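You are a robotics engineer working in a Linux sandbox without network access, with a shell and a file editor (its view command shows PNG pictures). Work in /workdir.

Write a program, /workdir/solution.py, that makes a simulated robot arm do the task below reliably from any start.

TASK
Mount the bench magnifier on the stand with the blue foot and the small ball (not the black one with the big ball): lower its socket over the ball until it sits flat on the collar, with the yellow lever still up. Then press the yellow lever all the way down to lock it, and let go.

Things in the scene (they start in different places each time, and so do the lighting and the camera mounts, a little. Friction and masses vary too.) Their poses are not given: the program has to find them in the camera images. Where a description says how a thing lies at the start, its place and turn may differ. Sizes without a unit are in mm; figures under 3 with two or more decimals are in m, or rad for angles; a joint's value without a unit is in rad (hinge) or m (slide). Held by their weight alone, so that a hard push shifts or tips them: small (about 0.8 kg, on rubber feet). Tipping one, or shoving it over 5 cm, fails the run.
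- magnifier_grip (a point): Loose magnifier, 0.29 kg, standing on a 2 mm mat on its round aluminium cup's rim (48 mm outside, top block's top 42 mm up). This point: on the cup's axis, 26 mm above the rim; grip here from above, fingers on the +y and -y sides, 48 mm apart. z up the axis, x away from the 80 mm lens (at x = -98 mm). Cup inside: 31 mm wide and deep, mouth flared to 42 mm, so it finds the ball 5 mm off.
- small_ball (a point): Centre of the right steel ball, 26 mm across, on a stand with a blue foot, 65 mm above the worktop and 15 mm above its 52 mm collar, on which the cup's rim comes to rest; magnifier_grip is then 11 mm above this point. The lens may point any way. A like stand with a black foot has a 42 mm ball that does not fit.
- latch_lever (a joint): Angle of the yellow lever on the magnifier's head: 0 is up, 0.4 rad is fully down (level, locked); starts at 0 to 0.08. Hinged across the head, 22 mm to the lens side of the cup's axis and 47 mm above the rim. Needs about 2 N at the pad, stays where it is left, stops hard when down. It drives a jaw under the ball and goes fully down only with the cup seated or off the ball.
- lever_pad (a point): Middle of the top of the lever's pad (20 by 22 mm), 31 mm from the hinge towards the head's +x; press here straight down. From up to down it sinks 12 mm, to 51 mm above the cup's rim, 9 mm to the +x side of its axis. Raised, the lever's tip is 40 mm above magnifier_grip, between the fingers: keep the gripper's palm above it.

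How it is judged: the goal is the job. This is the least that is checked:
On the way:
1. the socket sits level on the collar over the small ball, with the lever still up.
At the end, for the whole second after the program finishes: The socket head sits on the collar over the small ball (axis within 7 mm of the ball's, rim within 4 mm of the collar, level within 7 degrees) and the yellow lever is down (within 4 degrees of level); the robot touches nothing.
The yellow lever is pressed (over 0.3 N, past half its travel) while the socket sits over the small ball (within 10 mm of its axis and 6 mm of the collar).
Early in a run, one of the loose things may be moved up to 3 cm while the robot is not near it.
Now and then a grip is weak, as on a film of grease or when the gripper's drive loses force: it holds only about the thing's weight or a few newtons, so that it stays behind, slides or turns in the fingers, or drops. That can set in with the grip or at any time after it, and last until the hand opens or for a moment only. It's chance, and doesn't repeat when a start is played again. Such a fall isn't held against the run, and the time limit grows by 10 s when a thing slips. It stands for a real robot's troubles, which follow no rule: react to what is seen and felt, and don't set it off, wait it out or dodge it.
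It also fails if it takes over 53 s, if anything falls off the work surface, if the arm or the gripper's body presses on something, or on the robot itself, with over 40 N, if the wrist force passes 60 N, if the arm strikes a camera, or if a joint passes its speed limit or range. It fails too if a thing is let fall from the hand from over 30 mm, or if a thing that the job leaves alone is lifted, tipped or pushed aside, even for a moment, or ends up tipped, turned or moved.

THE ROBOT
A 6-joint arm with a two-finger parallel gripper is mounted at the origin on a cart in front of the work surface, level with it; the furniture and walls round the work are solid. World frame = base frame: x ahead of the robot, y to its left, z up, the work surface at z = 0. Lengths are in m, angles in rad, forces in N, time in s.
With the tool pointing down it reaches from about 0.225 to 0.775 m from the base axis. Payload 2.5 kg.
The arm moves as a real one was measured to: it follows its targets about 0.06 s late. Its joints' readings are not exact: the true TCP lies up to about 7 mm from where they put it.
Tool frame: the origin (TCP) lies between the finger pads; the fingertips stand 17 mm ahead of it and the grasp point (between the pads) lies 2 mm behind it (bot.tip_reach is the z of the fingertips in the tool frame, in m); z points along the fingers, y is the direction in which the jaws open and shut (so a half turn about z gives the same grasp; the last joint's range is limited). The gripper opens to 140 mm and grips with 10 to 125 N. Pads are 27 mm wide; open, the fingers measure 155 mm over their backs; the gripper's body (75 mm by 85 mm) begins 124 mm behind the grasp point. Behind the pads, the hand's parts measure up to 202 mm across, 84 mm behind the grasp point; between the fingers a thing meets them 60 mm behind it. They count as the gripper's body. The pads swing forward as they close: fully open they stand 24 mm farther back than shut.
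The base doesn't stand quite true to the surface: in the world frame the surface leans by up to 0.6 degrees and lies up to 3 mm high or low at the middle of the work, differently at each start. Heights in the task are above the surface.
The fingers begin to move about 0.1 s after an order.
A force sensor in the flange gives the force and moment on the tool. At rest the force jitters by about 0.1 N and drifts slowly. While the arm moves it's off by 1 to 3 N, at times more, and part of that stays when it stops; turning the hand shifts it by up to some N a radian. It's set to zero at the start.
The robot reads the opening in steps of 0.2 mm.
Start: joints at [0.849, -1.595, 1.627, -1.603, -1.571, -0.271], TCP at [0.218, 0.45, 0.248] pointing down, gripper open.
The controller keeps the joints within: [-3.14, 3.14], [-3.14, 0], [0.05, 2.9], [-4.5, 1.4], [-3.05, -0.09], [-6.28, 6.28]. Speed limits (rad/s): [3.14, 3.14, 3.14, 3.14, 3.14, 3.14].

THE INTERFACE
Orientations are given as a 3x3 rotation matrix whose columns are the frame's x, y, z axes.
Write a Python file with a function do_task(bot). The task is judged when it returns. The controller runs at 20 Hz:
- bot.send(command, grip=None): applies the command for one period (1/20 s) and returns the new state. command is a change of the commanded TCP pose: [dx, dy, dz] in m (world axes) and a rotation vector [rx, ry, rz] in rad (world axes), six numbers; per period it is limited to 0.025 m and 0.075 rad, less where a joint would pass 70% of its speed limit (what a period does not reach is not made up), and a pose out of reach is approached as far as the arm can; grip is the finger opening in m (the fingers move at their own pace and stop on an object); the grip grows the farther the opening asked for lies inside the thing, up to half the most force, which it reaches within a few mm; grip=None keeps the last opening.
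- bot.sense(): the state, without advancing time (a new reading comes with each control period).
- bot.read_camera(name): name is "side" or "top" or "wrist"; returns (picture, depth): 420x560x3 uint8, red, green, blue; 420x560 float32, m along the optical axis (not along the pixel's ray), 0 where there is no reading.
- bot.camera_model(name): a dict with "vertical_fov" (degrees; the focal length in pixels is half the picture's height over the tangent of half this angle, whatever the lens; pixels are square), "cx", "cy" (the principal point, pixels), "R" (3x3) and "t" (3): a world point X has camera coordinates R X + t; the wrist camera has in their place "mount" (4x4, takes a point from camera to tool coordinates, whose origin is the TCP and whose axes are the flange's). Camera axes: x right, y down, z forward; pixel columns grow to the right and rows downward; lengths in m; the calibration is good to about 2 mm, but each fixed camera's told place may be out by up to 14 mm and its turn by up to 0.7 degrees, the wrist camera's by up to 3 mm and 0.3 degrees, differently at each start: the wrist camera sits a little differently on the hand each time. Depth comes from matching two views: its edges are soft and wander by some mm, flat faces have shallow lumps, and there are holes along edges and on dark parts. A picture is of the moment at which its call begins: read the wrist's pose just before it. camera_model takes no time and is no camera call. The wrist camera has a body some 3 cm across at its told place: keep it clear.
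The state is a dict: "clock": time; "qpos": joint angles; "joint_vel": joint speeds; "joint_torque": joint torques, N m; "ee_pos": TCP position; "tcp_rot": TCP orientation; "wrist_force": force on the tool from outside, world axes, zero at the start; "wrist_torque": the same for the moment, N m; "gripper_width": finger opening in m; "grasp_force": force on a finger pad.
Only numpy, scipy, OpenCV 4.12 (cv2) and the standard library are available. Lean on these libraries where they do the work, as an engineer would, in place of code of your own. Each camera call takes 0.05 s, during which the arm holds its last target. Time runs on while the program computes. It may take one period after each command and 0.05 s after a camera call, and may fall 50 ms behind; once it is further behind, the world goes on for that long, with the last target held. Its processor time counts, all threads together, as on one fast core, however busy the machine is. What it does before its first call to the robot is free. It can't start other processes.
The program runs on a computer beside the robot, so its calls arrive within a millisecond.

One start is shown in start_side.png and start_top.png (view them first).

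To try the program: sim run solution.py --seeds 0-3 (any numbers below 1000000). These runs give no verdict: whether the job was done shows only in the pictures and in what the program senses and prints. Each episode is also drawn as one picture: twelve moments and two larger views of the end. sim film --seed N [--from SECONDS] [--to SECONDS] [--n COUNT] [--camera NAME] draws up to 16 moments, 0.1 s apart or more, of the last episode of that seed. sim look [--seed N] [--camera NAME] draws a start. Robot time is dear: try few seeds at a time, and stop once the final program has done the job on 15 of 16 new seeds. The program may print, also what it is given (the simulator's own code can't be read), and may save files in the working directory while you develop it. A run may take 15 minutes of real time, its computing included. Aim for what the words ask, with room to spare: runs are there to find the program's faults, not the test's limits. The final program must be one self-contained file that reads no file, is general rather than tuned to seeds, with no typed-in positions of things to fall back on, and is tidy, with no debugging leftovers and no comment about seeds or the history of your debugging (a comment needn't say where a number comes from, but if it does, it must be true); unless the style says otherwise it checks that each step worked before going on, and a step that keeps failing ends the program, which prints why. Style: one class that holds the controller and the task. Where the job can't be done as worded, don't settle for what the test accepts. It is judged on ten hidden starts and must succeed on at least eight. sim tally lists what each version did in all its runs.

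View /workdir/start_side.png

View /workdir/start_top.png

```bash
cd /workdir; ls -la; sim --help; sim run --help; sim look --help; sim film --help; python3 -V; nproc
```

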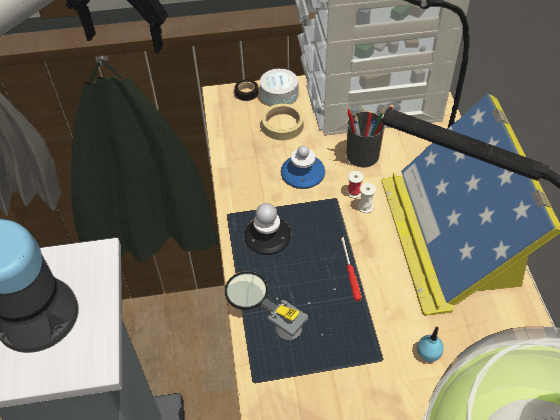

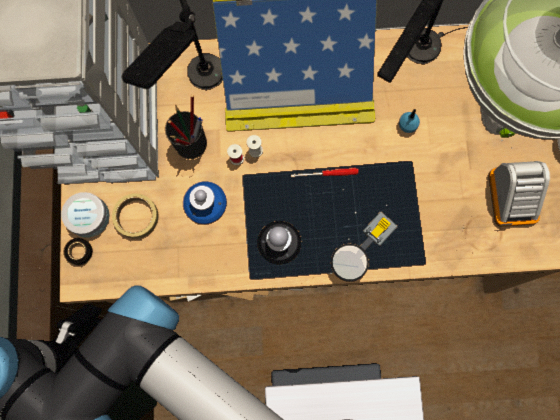

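```text
total 764
drwxr-xr-x  3 agent agent   4096 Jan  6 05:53 .
drwxr-xr-x 23 root  root    4096 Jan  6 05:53 ..
drwxr-xr-x  2 agent agent   4096 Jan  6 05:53 pics
-rw-r--r--  1 agent agent 358654 Jan  1  1970 start_side.png
-rw-r--r--  1 agent agent 406277 Jan  1  1970 start_top.png
usage: sim [-h] {run,look,film,tally} ...

positional arguments:
  {run,look,film,tally}

options:
  -h, --help            show this help message and exit
usage: sim run [-h] [--seeds SEEDS] [--film] program

positional arguments:
  program

options:
  -h, --help     show this help message and exit
  --seeds SEEDS
  --film
usage: sim look [-h] [--seed SEED] [--camera CAMERA]

options:
  -h, --help       show this help message and exit
  --seed SEED
  --camera CAMERA
usage: sim film [-h] [--seed SEED] [--from START] [--to STOP] [--n N]
                [--camera CAMERA]

options:
  -h, --help       show this help message and exit
  --seed SEED
  --from START
  --to STOP
  --n N
  --camera CAMERA
Python 3.13.15
4
```

```bash
cd /workdir; for s in 1 2 3 4 5 6; do sim look --seed $s --camera top; done; sim look --seed 1 --camera wrist; ls pics; python3 -c "import cv2,scipy,matplotlib"
```

```text
picture: /workdir/pics/look_1.png
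picture: /workdir/pics/look_2.png
picture: /workdir/pics/look_3.png
picture: /workdir/pics/look_4.png
picture: /workdir/pics/look_5.png
picture: /workdir/pics/look_6.png
picture: /workdir/pics/look_7.png
look_1.png
look_2.png
look_3.png
look_4.png
look_5.png
look_6.png
look_7.png
Traceback (most recent call last):
  File "<string>", line 1, in <module>
    import cv2,scipy,matplotlib
ModuleNotFoundError: No module named 'matplotlib'
```

```bash
cd /workdir; python3 -c "
import cv2,numpy as np
I=[cv2.imread(f'pics/look_{i}.png') for i in range(1,8)]
print([i.shape for i in I])
cv2.imwrite('m.png',np.vstack([np.hstack(I[:3]),np.hstack(I[3:6])]))"
```

View /workdir/m.png

View /workdir/pics/look_7.png

```text
[(420, 560, 3), (420, 560, 3), (420, 560, 3), (420, 560, 3), (420, 560, 3), (420, 560, 3), (420, 560, 3)]
```

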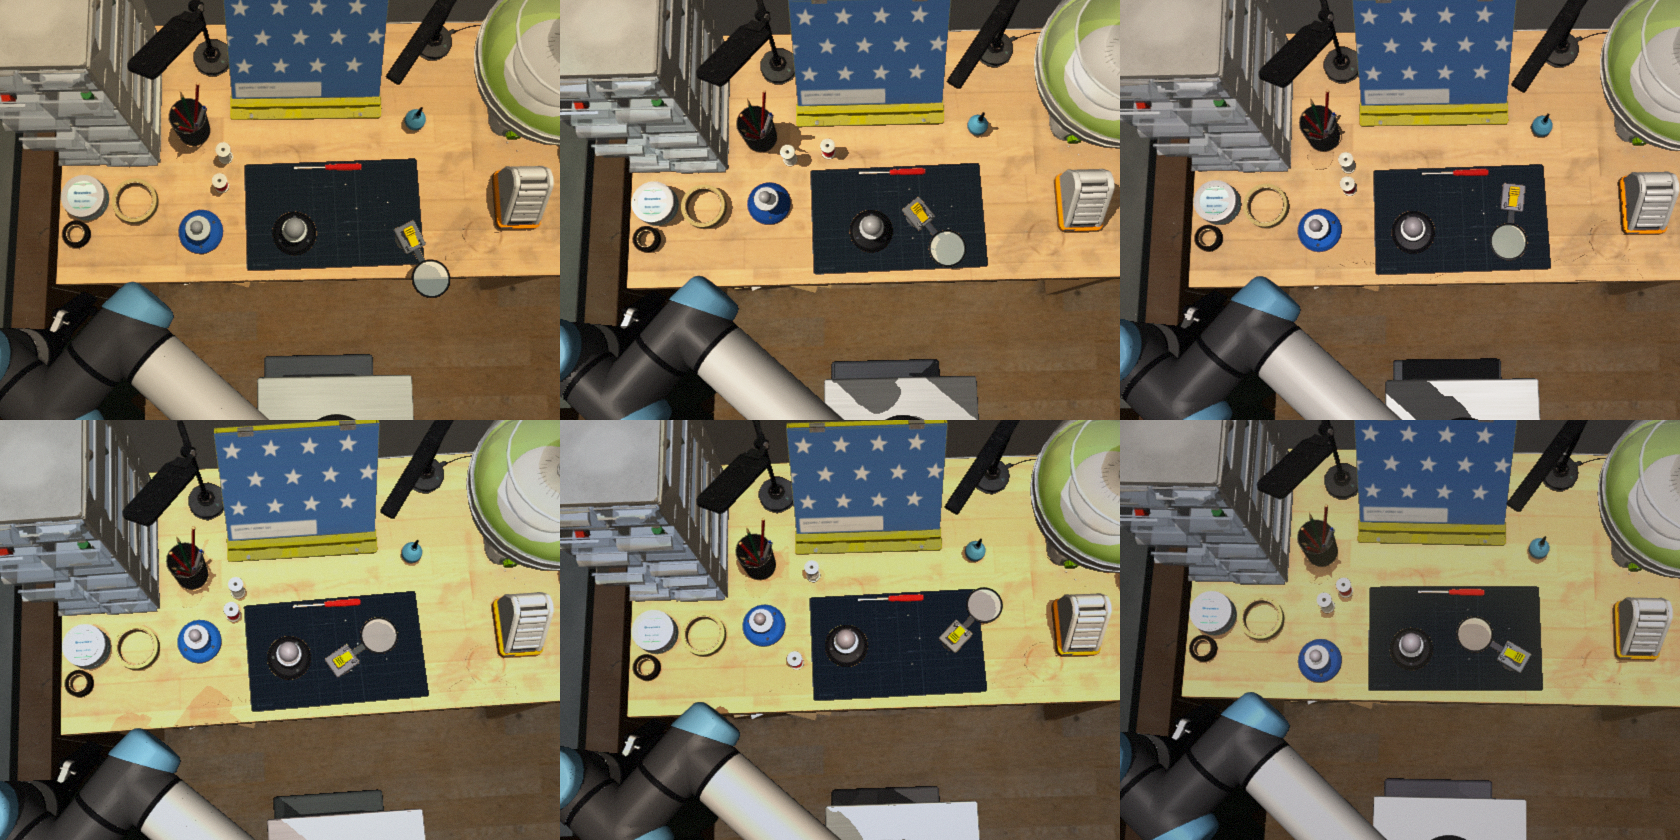

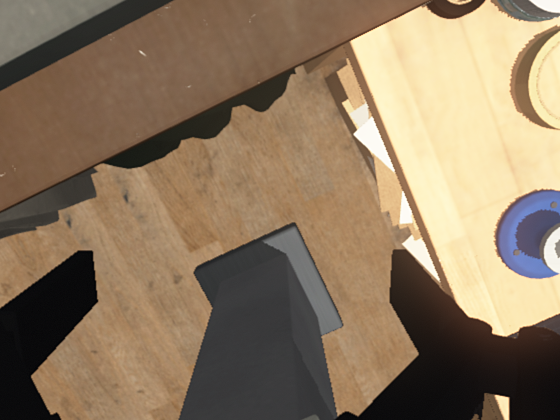

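```bash
cd /workdir; mkdir -p d; cat > probe.py <<'E'
import numpy as np, pickle, time
def do_task(bot):
    np.set_printoptions(precision=4,suppress=True)
    s=bot.sense(); print(s, bot.tip_reach, [a for a in dir(bot) if a[0]!='_'])
    D={}
    for n in ('top','side','wrist'):
        m=bot.camera_model(n); print(n,m)
        D[n]=(m,)+tuple(bot.read_camera(n))
    D['s']=s
    pickle.dump(D,open('/workdir/d/p%d.pk'%(time.time()*1000%1e9),'wb'))
E
sim run probe.py --seeds 1; ls d
```

```text
seed 1: ran (1.55 s, 0.1 s of it while the program computed)
  peaks (forces smoothed over 0.04 s; joint_speed as a share of its limit): {'wrist_N': 0.02, 'joint_speed': 0.0}
  printed:
    {'clock': 0.0, 'qpos': array([ 0.8487, -1.5945,  1.6272, -1.6035, -1.5708, -0.2713]), 'joint_vel': array([-0.0003, -0.    , -0.0005,  0.0007,  0.0007,  0.0009]), 'joint_torque': array([ -0.228 , -22.6523, -23.7052,  -2.6467,  -0.0025,   0.0069]), 'ee_pos': array([0.2178, 0.4501, 0.2482]), 'tcp_rot': array([[ 0.4357,  0.9001,  0.    ],
           [ 0.9001, -0.4357,  0.    ],
           [ 0.    ,  0.    , -1.    ]]), 'wrist_force': array([0., 0., 0.]), 'wrist_torque': array([0.0083, 0.0055, 0.0031]), 'grasp_force': 0.0, 'gripper_width': 0.140044} 0.017 ['IKError', 'camera_model', 'read_camera', 'send', 'sense', 'tip_reach']
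    top {'vertical_fov': 36.177898383690184, 'cx': 295.7002171480652, 'cy': 213.3777448026155, 'R': array([[-0.0187, -0.9998, -0.0013],
           [-0.9844,  0.0187, -0.1752],
           [ 0.1752, -0.002 , -0.9845]]), 't': array([0.0998, 0.4734, 1.3003])}
    side {'vertical_fov': 33.65650383535203, 'cx': 291.30159921989144, 'cy': 209.45243322909693, 'R': array([[ 0.9862, -0.1648, -0.0178],
           [-0.1448, -0.8043, -0.5763],
           [ 0.0806,  0.5709, -0.817 ]]), 't': array([-0.4716,  0.1539,  1.3075])}
    wrist {'vertical_fov': 50.305131890038744, 'cx': 276.9305657090154, 'cy': 210.81007434855974, 'mount': array([[ 0.001 , -0.9718, -0.2357,  0.079 ],
           [ 1.    ,  0.001 ,  0.0002,  0.0147],
           [ 0.    , -0.2357,  0.9718, -0.2077],
           [ 0.    ,  0.    ,  0.    ,  1.    ]])}
1 run
p214939673.pk
```

```bash
cd /workdir; cat > u.py <<'E'
import numpy as np,cv2,pickle,glob
np.set_printoptions(precision=4,suppress=True,linewidth=160)
def cloud(m,dep,s=None):
    f=210/np.tan(np.radians(m['vertical_fov'])/2)
    v,u=np.mgrid[:420,:560]
    P=np.dstack([(u-m['cx'])/f*dep,(v-m['cy'])/f*dep,dep])
    if 'mount' in m:
        R=s['tcp_rot']@m['mount'][:3,:3]; c=s['ee_pos']+s['tcp_rot']@m['mount'][:3,3]
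    else: R=m['R'].T; c=-R@m['t']
    W=P@R.T+c; W[dep==0]=np.nan
    return W,c
def hm(W,lo,hi):
    z=W[...,2]; im=cv2.applyColorMap(np.uint8(np.clip((np.nan_to_num(z)-lo)/(hi-lo),0,1)*255),cv2.COLORMAP_TURBO); im[np.isnan(z)]=0; return im
E
python3 -c "
from u import *
D=pickle.load(open(glob.glob('d/p*')[0],'rb'))
o=[]
for n in ('top','side'):
    m,im,dep=D[n]; W,c=cloud(m,dep); print(c)
    o.append(np.hstack([im[...,::-1],hm(W,-.02,.12),hm(W,0,.6)]))
    if n=='top':
        for p in [(200,230),(295,232),(412,238),(430,278),(190,125),(130,60),(165,45),(420,35),(140,150),(300,50),(520,195),(222,152),(222,182),(400,70),(135,203)]: print(p,W[p[1],p[0]],im[p[1],p[0]])
cv2.imwrite('m.png',np.vstack(o))"
```

View /workdir/m.png

```text
[0.2401 0.0936 1.3632]
(200, 230) [0.4407 0.2874 0.0622] [90 84 79]
(295, 232) [0.4294 0.0931 0.0856] [137 130 120]
(412, 238) [ 0.4175 -0.1475  0.0512] [234 200   0]
(430, 278) [ 0.3358 -0.1831  0.036 ] [168 164 144]
(190, 125) [0.6787 0.3171 0.0202] [92 17 10]
(130, 60) [nan nan nan] [20 13 14]
(165, 45) [0.664  0.2842 0.4525] [22 22 19]
(420, 35) [ 0.6649 -0.098   0.4688] [26 26 22]
(140, 150) [0.5913 0.396  0.1362] [128 127 116]
(300, 50) [0.8051 0.0757 0.1141] [ 48  74 100]
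(520, 195) [ 0.4952 -0.362   0.0927] [154 143 125]
(222, 152) [0.6064 0.2432 0.0567] [232 216 174]
(222, 182) [0.5433 0.2439 0.0501] [231 218 177]
(400, 70) [ 0.6085 -0.0648  0.4736] [23 23 17]
(135, 203) [ 0.5122  0.4378 -0.0013] [235 186 109]
[ 0.3819 -0.7004  1.1486]
```

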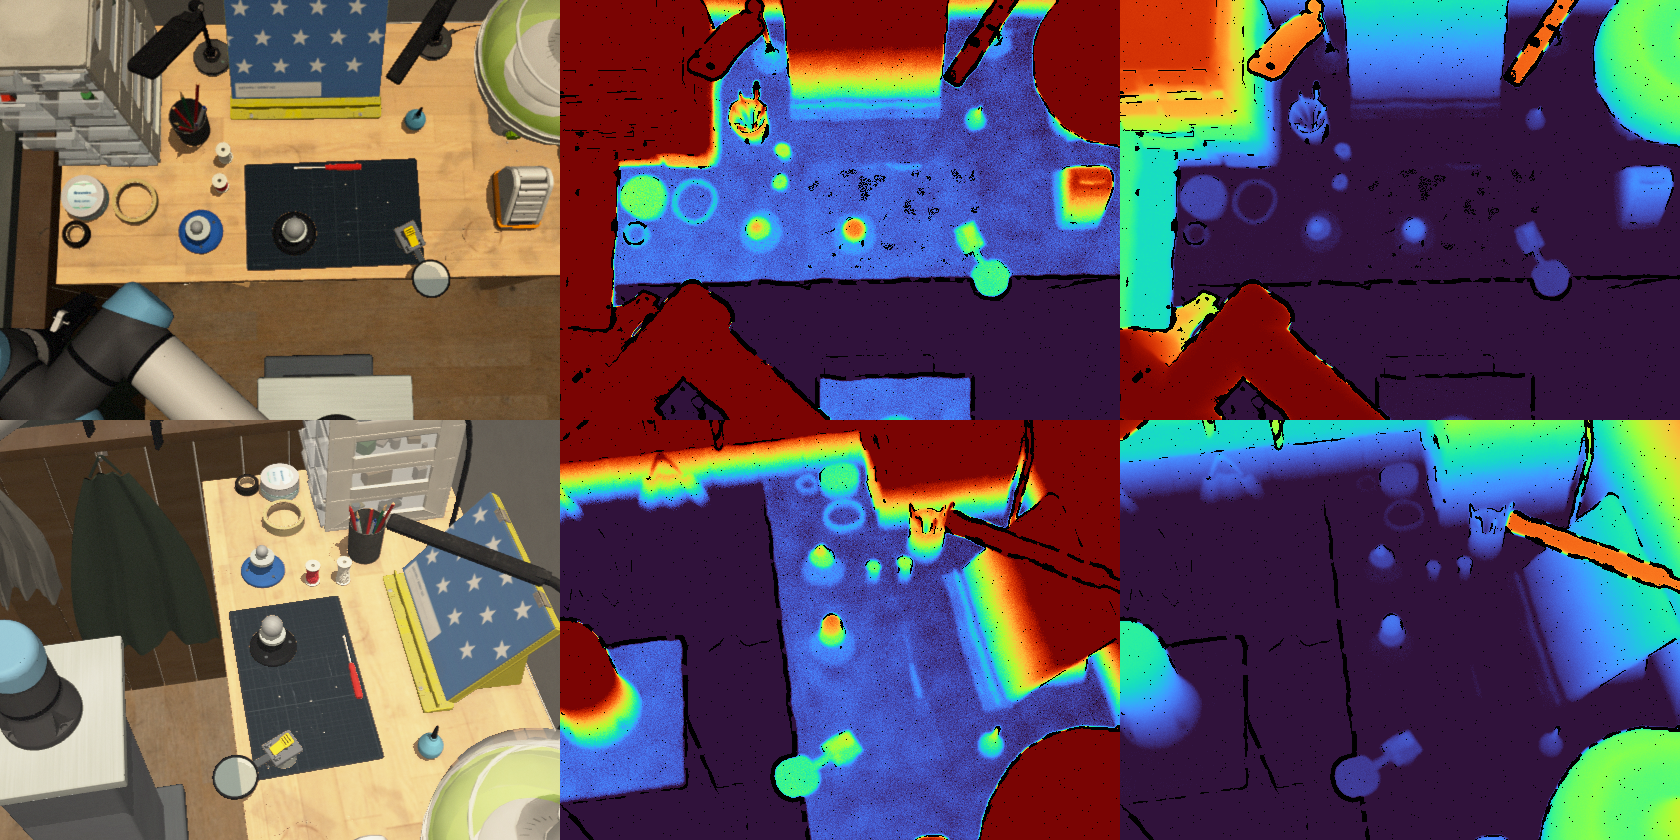

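```bash
cd /workdir; cat > probe.py <<'E'
import numpy as np, pickle, time
from scipy.spatial.transform import Rotation as Ro
def down(a): return np.array([[np.cos(a),np.sin(a),0],[np.sin(a),-np.cos(a),0],[0,0,-1]])
def do_task(bot):
    np.set_printoptions(precision=4,suppress=True)
    s=bot.sense(); st=dict(p=s['ee_pos'].copy(),a=np.arctan2(s['tcp_rot'][1,0],s['tcp_rot'][0,0]))
    D=[]
    def mv(p,a,T,g=None):
        n=int(T*20); u=np.linspace(0,1,n+1); u=u*u*(3-2*u); dp=np.array(p)-st['p']; da=a-st['a']
        for k in np.diff(u): bot.send(np.r_[dp*k,0,0,da*k],g)
        for k in range(6): s=bot.send(np.zeros(6))
        st['p']=np.array(p);st['a']=a
        print(s['clock'],s['ee_pos']-p,s['wrist_force'],s['wrist_torque'],s['gripper_width'],s['grasp_force'],s['qpos'])
    def shot():
        s=bot.sense(); D.append((bot.camera_model('wrist'),)+tuple(bot.read_camera('wrist'))+(s,))
    mv([.42,.287,.14],0,2); shot()
    mv([.44,.287,.11],0,.6,0.0); mv([.44,.287,.11],0,1.); shot()
    a=np.arctan2(-.1475+.1831,.4175-.3358)
    mv([.44,.287,.15],0,.6,.1)
    mv([.4175,-.1475,.15],a,2.5); shot()
    mv([.4175,-.1475,.09],a,.6); shot()
    mv([.39,-.16,.09],a,.6); shot()
    pickle.dump(D,open('/workdir/d/w.pk','wb'))
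E
sim run probe.py --seeds 1; python3 -c "
from u import *
D=pickle.load(open('d/w.pk','rb'))
o=[]
for m,im,dep,s in D:
    W,c=cloud(m,dep,s)
    o.append(np.vstack([im[...,::-1],hm(W,-.01,.09)]))
cv2.imwrite('m.png',np.hstack(o[:2]));cv2.imwrite('m2.png',np.hstack(o[2:]))"
```

View /workdir/m.png

View /workdir/m2.png

```text
seed 1: ran (11.55 s)
  peaks (forces smoothed over 0.04 s; joint_speed as a share of its limit): {'wrist_N': 1.05, 'joint_speed': 0.28}
  printed:
    2.3 [ 0. -0. -0.] [-4.9026  0.1239 -0.1695] [-0.0062  0.0212 -0.0242] 0.140044 0.0 [ 0.3329 -1.5289  1.8421 -1.884  -1.5708  0.3329]
    3.25 [ 0. -0. -0.] [-4.9227  0.0026  0.2629] [ 0.0008  0.0198 -0.0204] 0.0 0.0 [ 0.32   -1.4641  1.8532 -1.9599 -1.5708  0.32  ]
    4.55 [-0. -0. -0.] [-5.3328  0.0274  0.2452] [-0.0081  0.0243 -0.0153] 0.0 0.0 [ 0.32   -1.4641  1.8532 -1.9599 -1.5708  0.32  ]
    5.5 [-0.  0. -0.] [-4.8559 -0.1053 -0.0292] [-0.006   0.0244 -0.0218] 0.100009 0.0 [ 0.3201 -1.4962  1.7805 -1.8551 -1.5708  0.32  ]
    8.3 [-0. -0. -0.] [-2.9235 -0.5097  0.4048] [-0.0143  0.0193 -0.0011] 0.100009 0.0 [-0.6471 -1.7004  1.9784 -1.8488 -1.5708 -1.058 ]
    9.25 [-0.  0. -0.] [-2.7127 -0.7069  0.1356] [-0.0164  0.0101 -0.0121] 0.100009 0.0 [-0.6471 -1.6443  2.0928 -2.0193 -1.5708 -1.058 ]
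    10.2 [-0. -0.  0.] [-2.8198 -0.9851 -0.0947] [-0.0197  0.0219 -0.0084] 0.100009 0.0 [-0.7128 -1.6998  2.1416 -2.0126 -1.5708 -1.1237]
seed 1 drawn, picture: /workdir/pics/film_2_1.png
1 run
```

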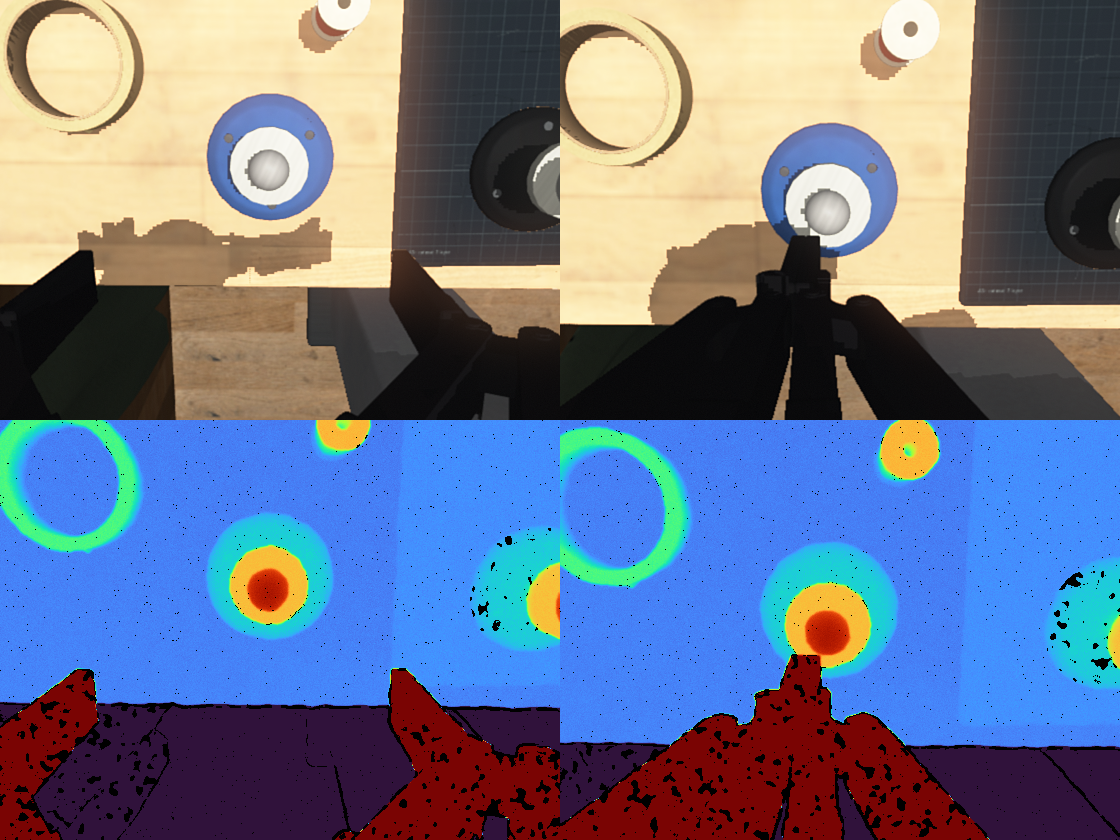

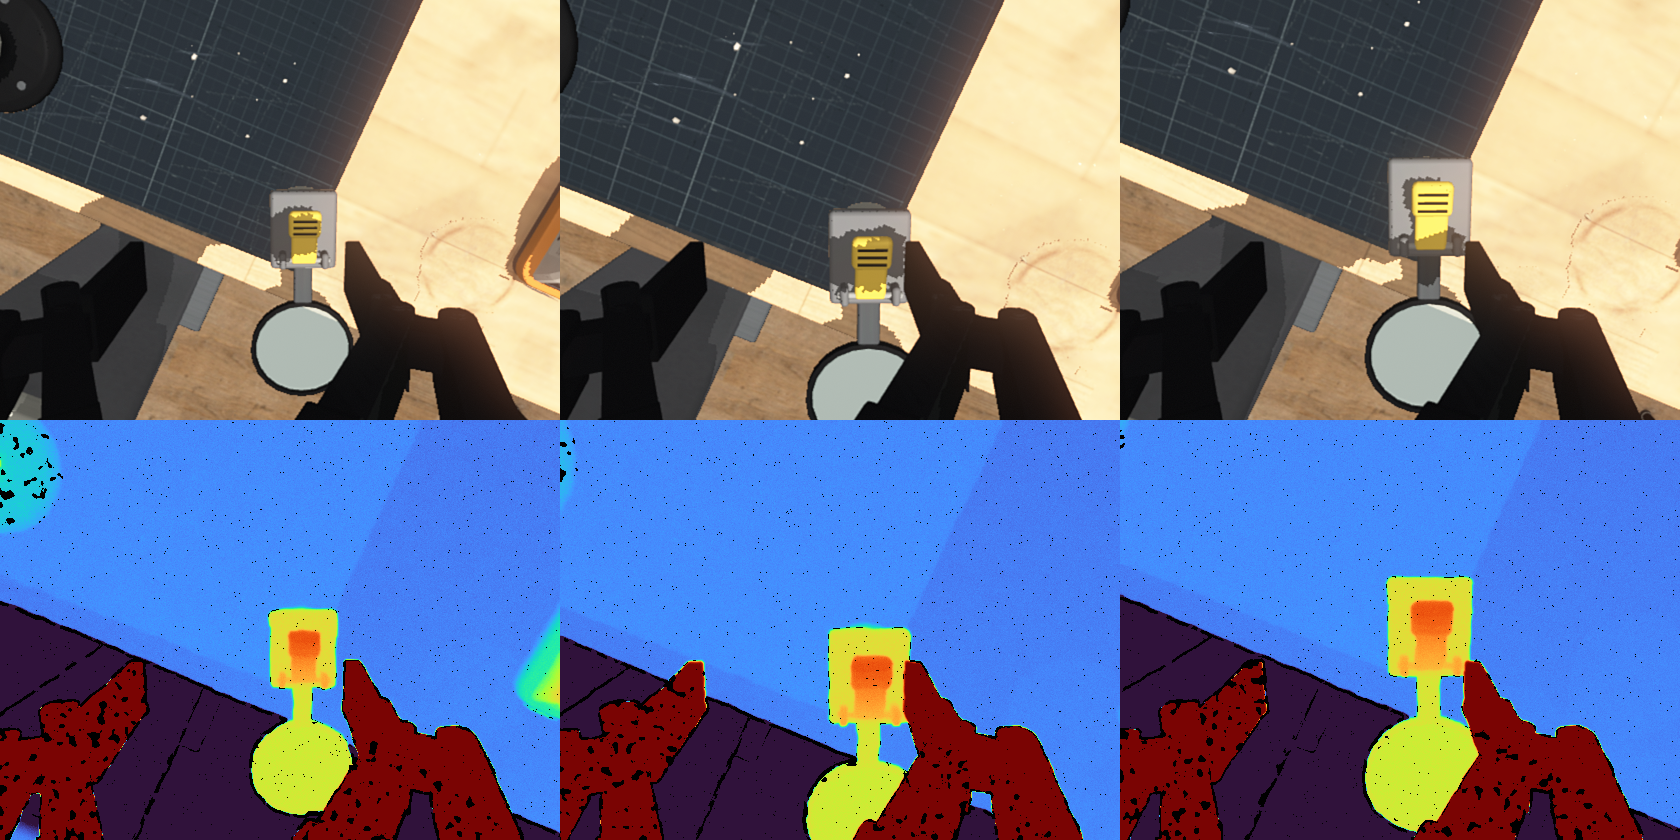

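```bash
cd /workdir; cat > a.py <<'E'
from u import *
D=pickle.load(open('d/w.pk','rb'))
o=[]
for m,im,dep,s in D[2:]:
    W,c=cloud(m,dep,s); z=W[...,2]
    ok=np.isfinite(z)
    mat=ok&(abs(z)<.012)&(im.max(2)<90); A=np.c_[W[mat][:,:2],np.ones(mat.sum())]; co=np.linalg.lstsq(A,z[mat],rcond=None)[0]; print('mat',co,np.std(A@co-z[mat]))
    h=z-(W[...,0]*co[0]+W[...,1]*co[1]+co[2])
    hsv=cv2.cvtColor(im,cv2.COLOR_RGB2HSV)
    y=(hsv[...,0]>20)&(hsv[...,0]<35)&(hsv[...,1]>130)&(h>.04)&(h<.075)
    yc=W[y].mean(0); print('yellow',yc,np.percentile(h[y],[2,10,50,90,98]))
    r=np.linalg.norm(W[...,:2]-yc[:2],axis=2)
    b=(r<.045)&(h>.039)&(h<.075)
    rect=cv2.minAreaRect(np.float32(W[b][:,:2]*1000)); print(rect, np.median(h[b&~y]))
    l=(r>.055)&(r<.15)&(h>.025)&(h<.045); cc,rr=cv2.minEnclosingCircle(np.float32(W[l&(r>.05)][:,:2]*1000)); print(cc,rr,np.median(h[l]),np.hypot(*(np.array(cc)-rect[0])))
    ex=np.array(rect[0])-cc; ex/=np.linalg.norm(ex); ey=np.array([-ex[1],ex[0]])
    Q=W[...,:2]*1000-rect[0]; X=Q@ex; Y=Q@ey
    print([(x,round(float(np.median(h[(abs(Y)<4)&(abs(X-x)<1)]))*1000,1)) for x in range(-50,34,3)])
    can=np.zeros((400,800,3),np.uint8); can2=can.copy(); H=hm(np.dstack([h,h,h]),.02,.07)
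    k=ok&(X>-150)&(X<49)&(abs(Y)<49)&(h>.01)&(h<.075)
    for x_,y_,c1,c2 in zip(X[k],Y[k],im[k],H[k]):
        p=(int((x_+150)*4),int((50-y_)*4)); cv2.circle(can,p,2,c1[::-1].tolist(),-1); cv2.circle(can2,p,2,c2.tolist(),-1)
    o.append(np.hstack([can,can2]))
cv2.imwrite('m.png',np.vstack(o))
for m,im,dep,s in D[:2]:
    W,c=cloud(m,dep,s); z=W[...,2]; r=np.hypot(W[...,0]-.44,W[...,1]-.275)
    k=(r<.05)&(z>.04)&(z<.085); print(cv2.minEnclosingCircle(np.float32(W[k][:,:2]*1000)),np.percentile(z[k],[10,50,99.5]), np.median(z[(r>.07)&(r<.08)]))
    T=(W-s['ee_pos'])@s['tcp_rot']; k=(T[...,2]>-.0)&(T[...,2]<.022)&(abs(T[...,1])<.02)
    if k.any(): print(np.percentile(T[k],[1,50,99],axis=0))
E
python3 a.py
```

View /workdir/m.png

```text
mat [-0.0057 -0.0034  0.0103] 0.0008285779172872033
yellow [ 0.4216 -0.1819  0.0649] [0.0472 0.0502 0.0561 0.0625 0.0636]
((419.94158935546875, -184.919921875), (75.6969223022461, 64.24952697753906), 52.268775939941406) 0.04190080005395594
(377.5899658203125, -190.78195190429688) 133.6583709716797 0.03797340012918081 42.75539044527578
[(-50, -2.0), (-47, -1.4), (-44, 2.2), (-41, 15.5), (-38, 24.9), (-35, 38.1), (-32, 39.0), (-29, 39.1), (-26, 40.7), (-23, 42.5), (-20, 47.7), (-17, 49.9), (-14, 51.1), (-11, 52.1), (-8, 53.0), (-5, 54.1), (-2, 55.1), (1, 56.0), (4, 58.6), (7, 59.7), (10, 60.7), (13, 61.6), (16, 210.9), (19, 247.0), (22, 248.7), (25, 238.0), (28, 40.8), (31, 37.6)]
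mat [-0.0058 -0.0033  0.0102] 0.0007583142992730202
yellow [ 0.4226 -0.1817  0.0653] [0.0479 0.0503 0.0576 0.0627 0.0637]
((418.06890869140625, -192.09524536132812), (73.39299011230469, 60.902488708496094), 23.417457580566406) 0.04188626252116229
(385.1097717285156, -199.3426055908203) 127.35917663574219 0.03795526020061377 33.74653966904767
[(-50, 39.3), (-47, 39.7), (-44, 39.9), (-41, 39.8), (-38, 39.8), (-35, 39.9), (-32, 39.8), (-29, 39.7), (-26, 39.5), (-23, 39.7), (-20, 41.4), (-17, 44.1), (-14, 48.6), (-11, 49.9), (-8, 50.9), (-5, 51.5), (-2, 53.1), (1, 53.8), (4, 55.2), (7, 57.0), (10, 59.0), (13, 157.0), (16, 178.2), (19, 126.5), (22, 124.1), (25, 127.4), (28, 167.2), (31, 113.8)]
mat [-0.006  -0.0037  0.0101] 0.000744331972503378
yellow [ 0.4215 -0.1823  0.0646] [0.0474 0.0498 0.0562 0.0626 0.0634]
((416.3563232421875, -190.19821166992188), (73.75373840332031, 56.40877914428711), 24.124610900878906) 0.04190690037872561
(369.10174560546875, -207.5577850341797) 119.21224212646484 0.03794770811181454 50.34232707189577
[(-50, 39.6), (-47, 39.7), (-44, 39.9), (-41, 39.8), (-38, 39.8), (-35, 39.8), (-32, 39.8), (-29, 39.7), (-26, 39.5), (-23, 39.9), (-20, 40.9), (-17, 42.6), (-14, 47.7), (-11, 50.1), (-8, 51.6), (-5, 191.3), (-2, 187.3), (1, 53.8), (4, 54.8), (7, 55.9), (10, 59.0), (13, 59.4), (16, 60.9), (19, 61.6), (22, 62.8), (25, 61.7), (28, 41.8), (31, 41.7)]
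((456.9795837402344, 277.5440979003906), 27.273618698120117) [0.055  0.0566 0.0845] 0.006525765875304568
((437.1862487792969, 277.00994873046875), 46.45290756225586) [0.0551 0.0567 0.0843] 0.005949571122299158
[[ 0.0017 -0.012   0.0002]
 [ 0.0119 -0.0006  0.0075]
 [ 0.0127  0.0057  0.0206]]
```

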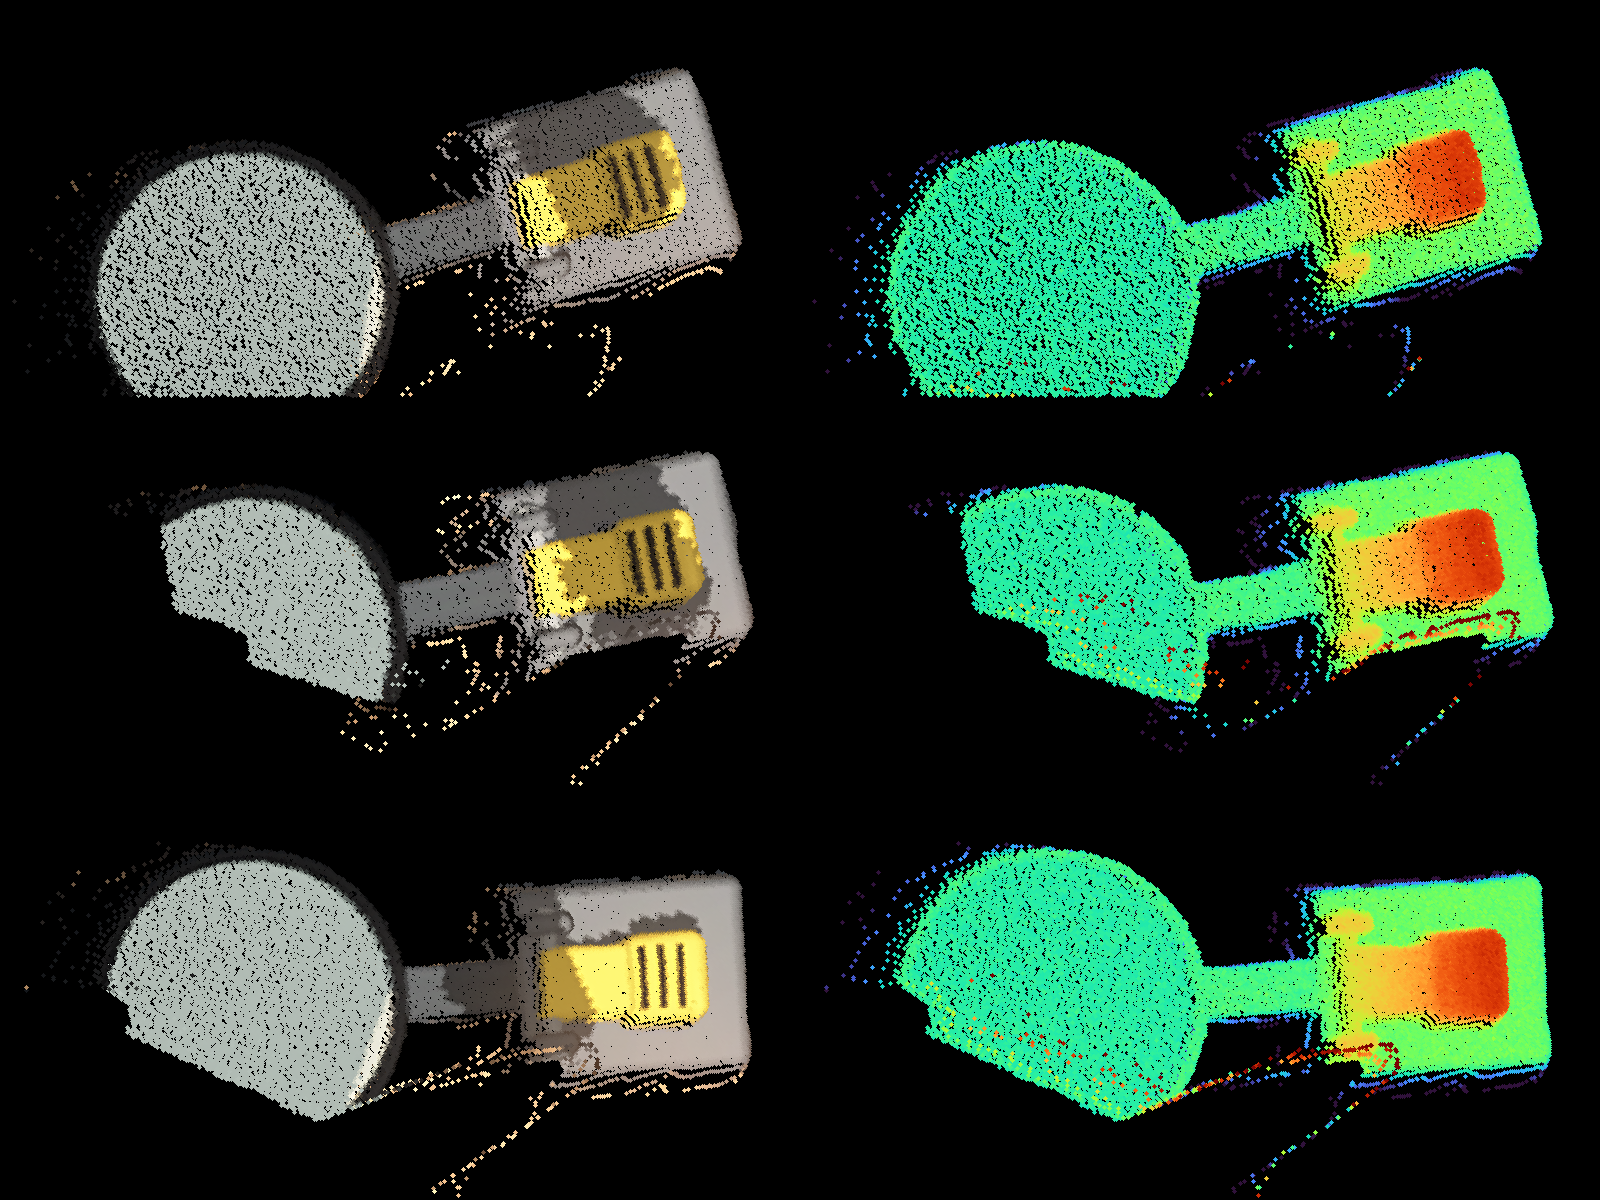

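```bash
cd /workdir; cat > a.py <<'E'
from u import *
from scipy.optimize import least_squares
D=pickle.load(open('d/w.pk','rb'))
m,im,dep,s=D[0]; W,c=cloud(m,dep,s); z=W[...,2]-.0063
k=(np.hypot(W[...,0]-.457,W[...,1]-.277)<.04)&(abs(z-.05)<.003)
cc,rr=cv2.minEnclosingCircle(np.float32(W[k][:,:2]*1000)); print(cc,rr,W[k].mean(0))
r=np.hypot(W[...,0]*1000-cc[0],W[...,1]*1000-cc[1]); hsv=cv2.cvtColor(im,cv2.COLOR_RGB2HSV)
for x in range(0,56,2): k=abs(r-x)<1; print(x,round(np.median(z[k])*1000,1),np.median(hsv[k],0))
print('black',np.nanmax(z[100:250,500:]), 'spool',np.nanmedian(z[0:20,330:350]))
m,im,dep,s=D[2]; W,c=cloud(m,dep,s); h=W[...,2]-(W[...,0]*-.0057+W[...,1]*-.0034+.0103)
r=np.hypot(W[...,0]-.4216,W[...,1]+.1819)
b=(r<.04)&(h>.0405)&(h<.07); print(cv2.minAreaRect(np.float32(W[b][:,:2]*1000)))
l=(np.hypot(W[...,0]-.33,W[...,1]+.22)<.05)&(h>.036)&(h<.042)&(im.max(2)>120); print(cv2.minEnclosingCircle(np.float32(W[l][:,:2]*1000)),W[l].mean(0))
lc=W[l].mean(0)[:2]; ex=np.array([.4216,-.1819])-lc; ex/=np.linalg.norm(ex); Q=(W[...,:2]-lc)*1000; X=Q@ex-98; Y=Q@[-ex[1],ex[0]]
k=b&(h<.044); print('front',np.percentile(X[k],[.5,99.5]),np.percentile(Y[k&(X>-10)],[.5,99.5]))
print([(x,round(float(np.median(h[(abs(Y)<4)&(abs(X-x)<1)&(h>.02)]))*1000,1)) for x in range(-66,27,2)])
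hsv=cv2.cvtColor(im,cv2.COLOR_RGB2HSV); print(np.percentile(hsv[(h>.05)&(h<.07)&(r<.02)],[5,25,50,75,95],axis=0))
P=pickle.load(open(glob.glob('d/p*')[0],'rb'));m,im,dep=P['top']; W,c=cloud(m,dep); print(np.nanmax(W[220:245,285:305,2]),np.nanmax(W[220:245,190:210,2]),np.nanmax(W[95:150,170:210,2]))
E
python3 a.py
```

```text
(458.4312438964844, 277.5594177246094) 25.268291473388672 [0.4606 0.2774 0.0562]
0 78.1 [ 19.5  13.  223. ]
2 77.9 [ 20.   12.5 226. ]
4 77.3 [ 19.  13. 220.]
6 76.5 [ 19.  14. 210.]
8 75.2 [ 18.  15. 201.]
10 73.2 [ 18.  16. 179.]
12 67.8 [ 18.  17. 159.]
14 50.6 [ 26.   8. 245.]
16 50.1 [ 26.   8. 245.]
18 50.1 [ 26.   8. 245.]
20 50.0 [ 26.   8. 245.]
22 49.9 [ 26.   8. 245.]
24 49.4 [ 24.5   9.  246. ]
26 26.8 [110.   96.5 207. ]
28 13.3 [111. 121. 206.]
30 13.1 [111. 119. 201.]
32 12.7 [111. 118. 199.]
34 12.7 [111.  117.  197.5]
36 12.4 [111. 116. 196.]
38 12.3 [111.  113.  193.5]
40 11.8 [112. 107. 183.]
42 11.0 [113. 102. 172.]
44 9.8 [114.  99. 167.]
46 8.5 [115.  91. 157.]
48 5.2 [110.5  55.  156. ]
50 0.5 [ 22.  69. 251.]
52 0.0 [ 21.   70.5 250. ]
54 0.1 [ 21.  70. 250.]
black 0.07042160199631545 spool 0.050544620866322304
((416.3888854980469, -184.12921142578125), (68.48918914794922, 46.00725555419922), 24.056737899780273)
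((334.97003173828125, -223.3556671142578), 38.04265594482422) [ 0.3345 -0.2202  0.047 ]
front [-38.0089  25.1086] [-22.5814  22.5246]
[(-66, 38.0), (-64, 38.5), (-62, 39.7), (-60, 39.6), (-58, 39.8), (-56, 39.8), (-54, 40.1), (-52, 39.8), (-50, 39.9), (-48, 39.4), (-46, 39.6), (-44, 39.7), (-42, 40.0), (-40, 39.7), (-38, 40.1), (-36, 39.5), (-34, 40.0), (-32, 39.9), (-30, 41.1), (-28, 42.2), (-26, 44.4), (-24, 47.7), (-22, 49.8), (-20, 50.6), (-18, 51.5), (-16, 52.1), (-14, 52.3), (-12, 53.5), (-10, 54.1), (-8, 55.2), (-6, 55.7), (-4, 56.3), (-2, 58.5), (0, 59.9), (2, 60.0), (4, 60.8), (6, 61.4), (8, 62.2), (10, 63.0), (12, 63.1), (14, 59.3), (16, 61.3), (18, 253.4), (20, 256.5), (22, 266.9), (24, 41.0), (26, 38.3)]
[[ 16.  104.   62. ]
 [ 21.  153.  159. ]
 [ 22.  169.  179. ]
 [ 22.  171.  186. ]
 [ 28.6 174.  255. ]]
0.09130175774308236 0.07849975285564459 0.12688284437285713
```

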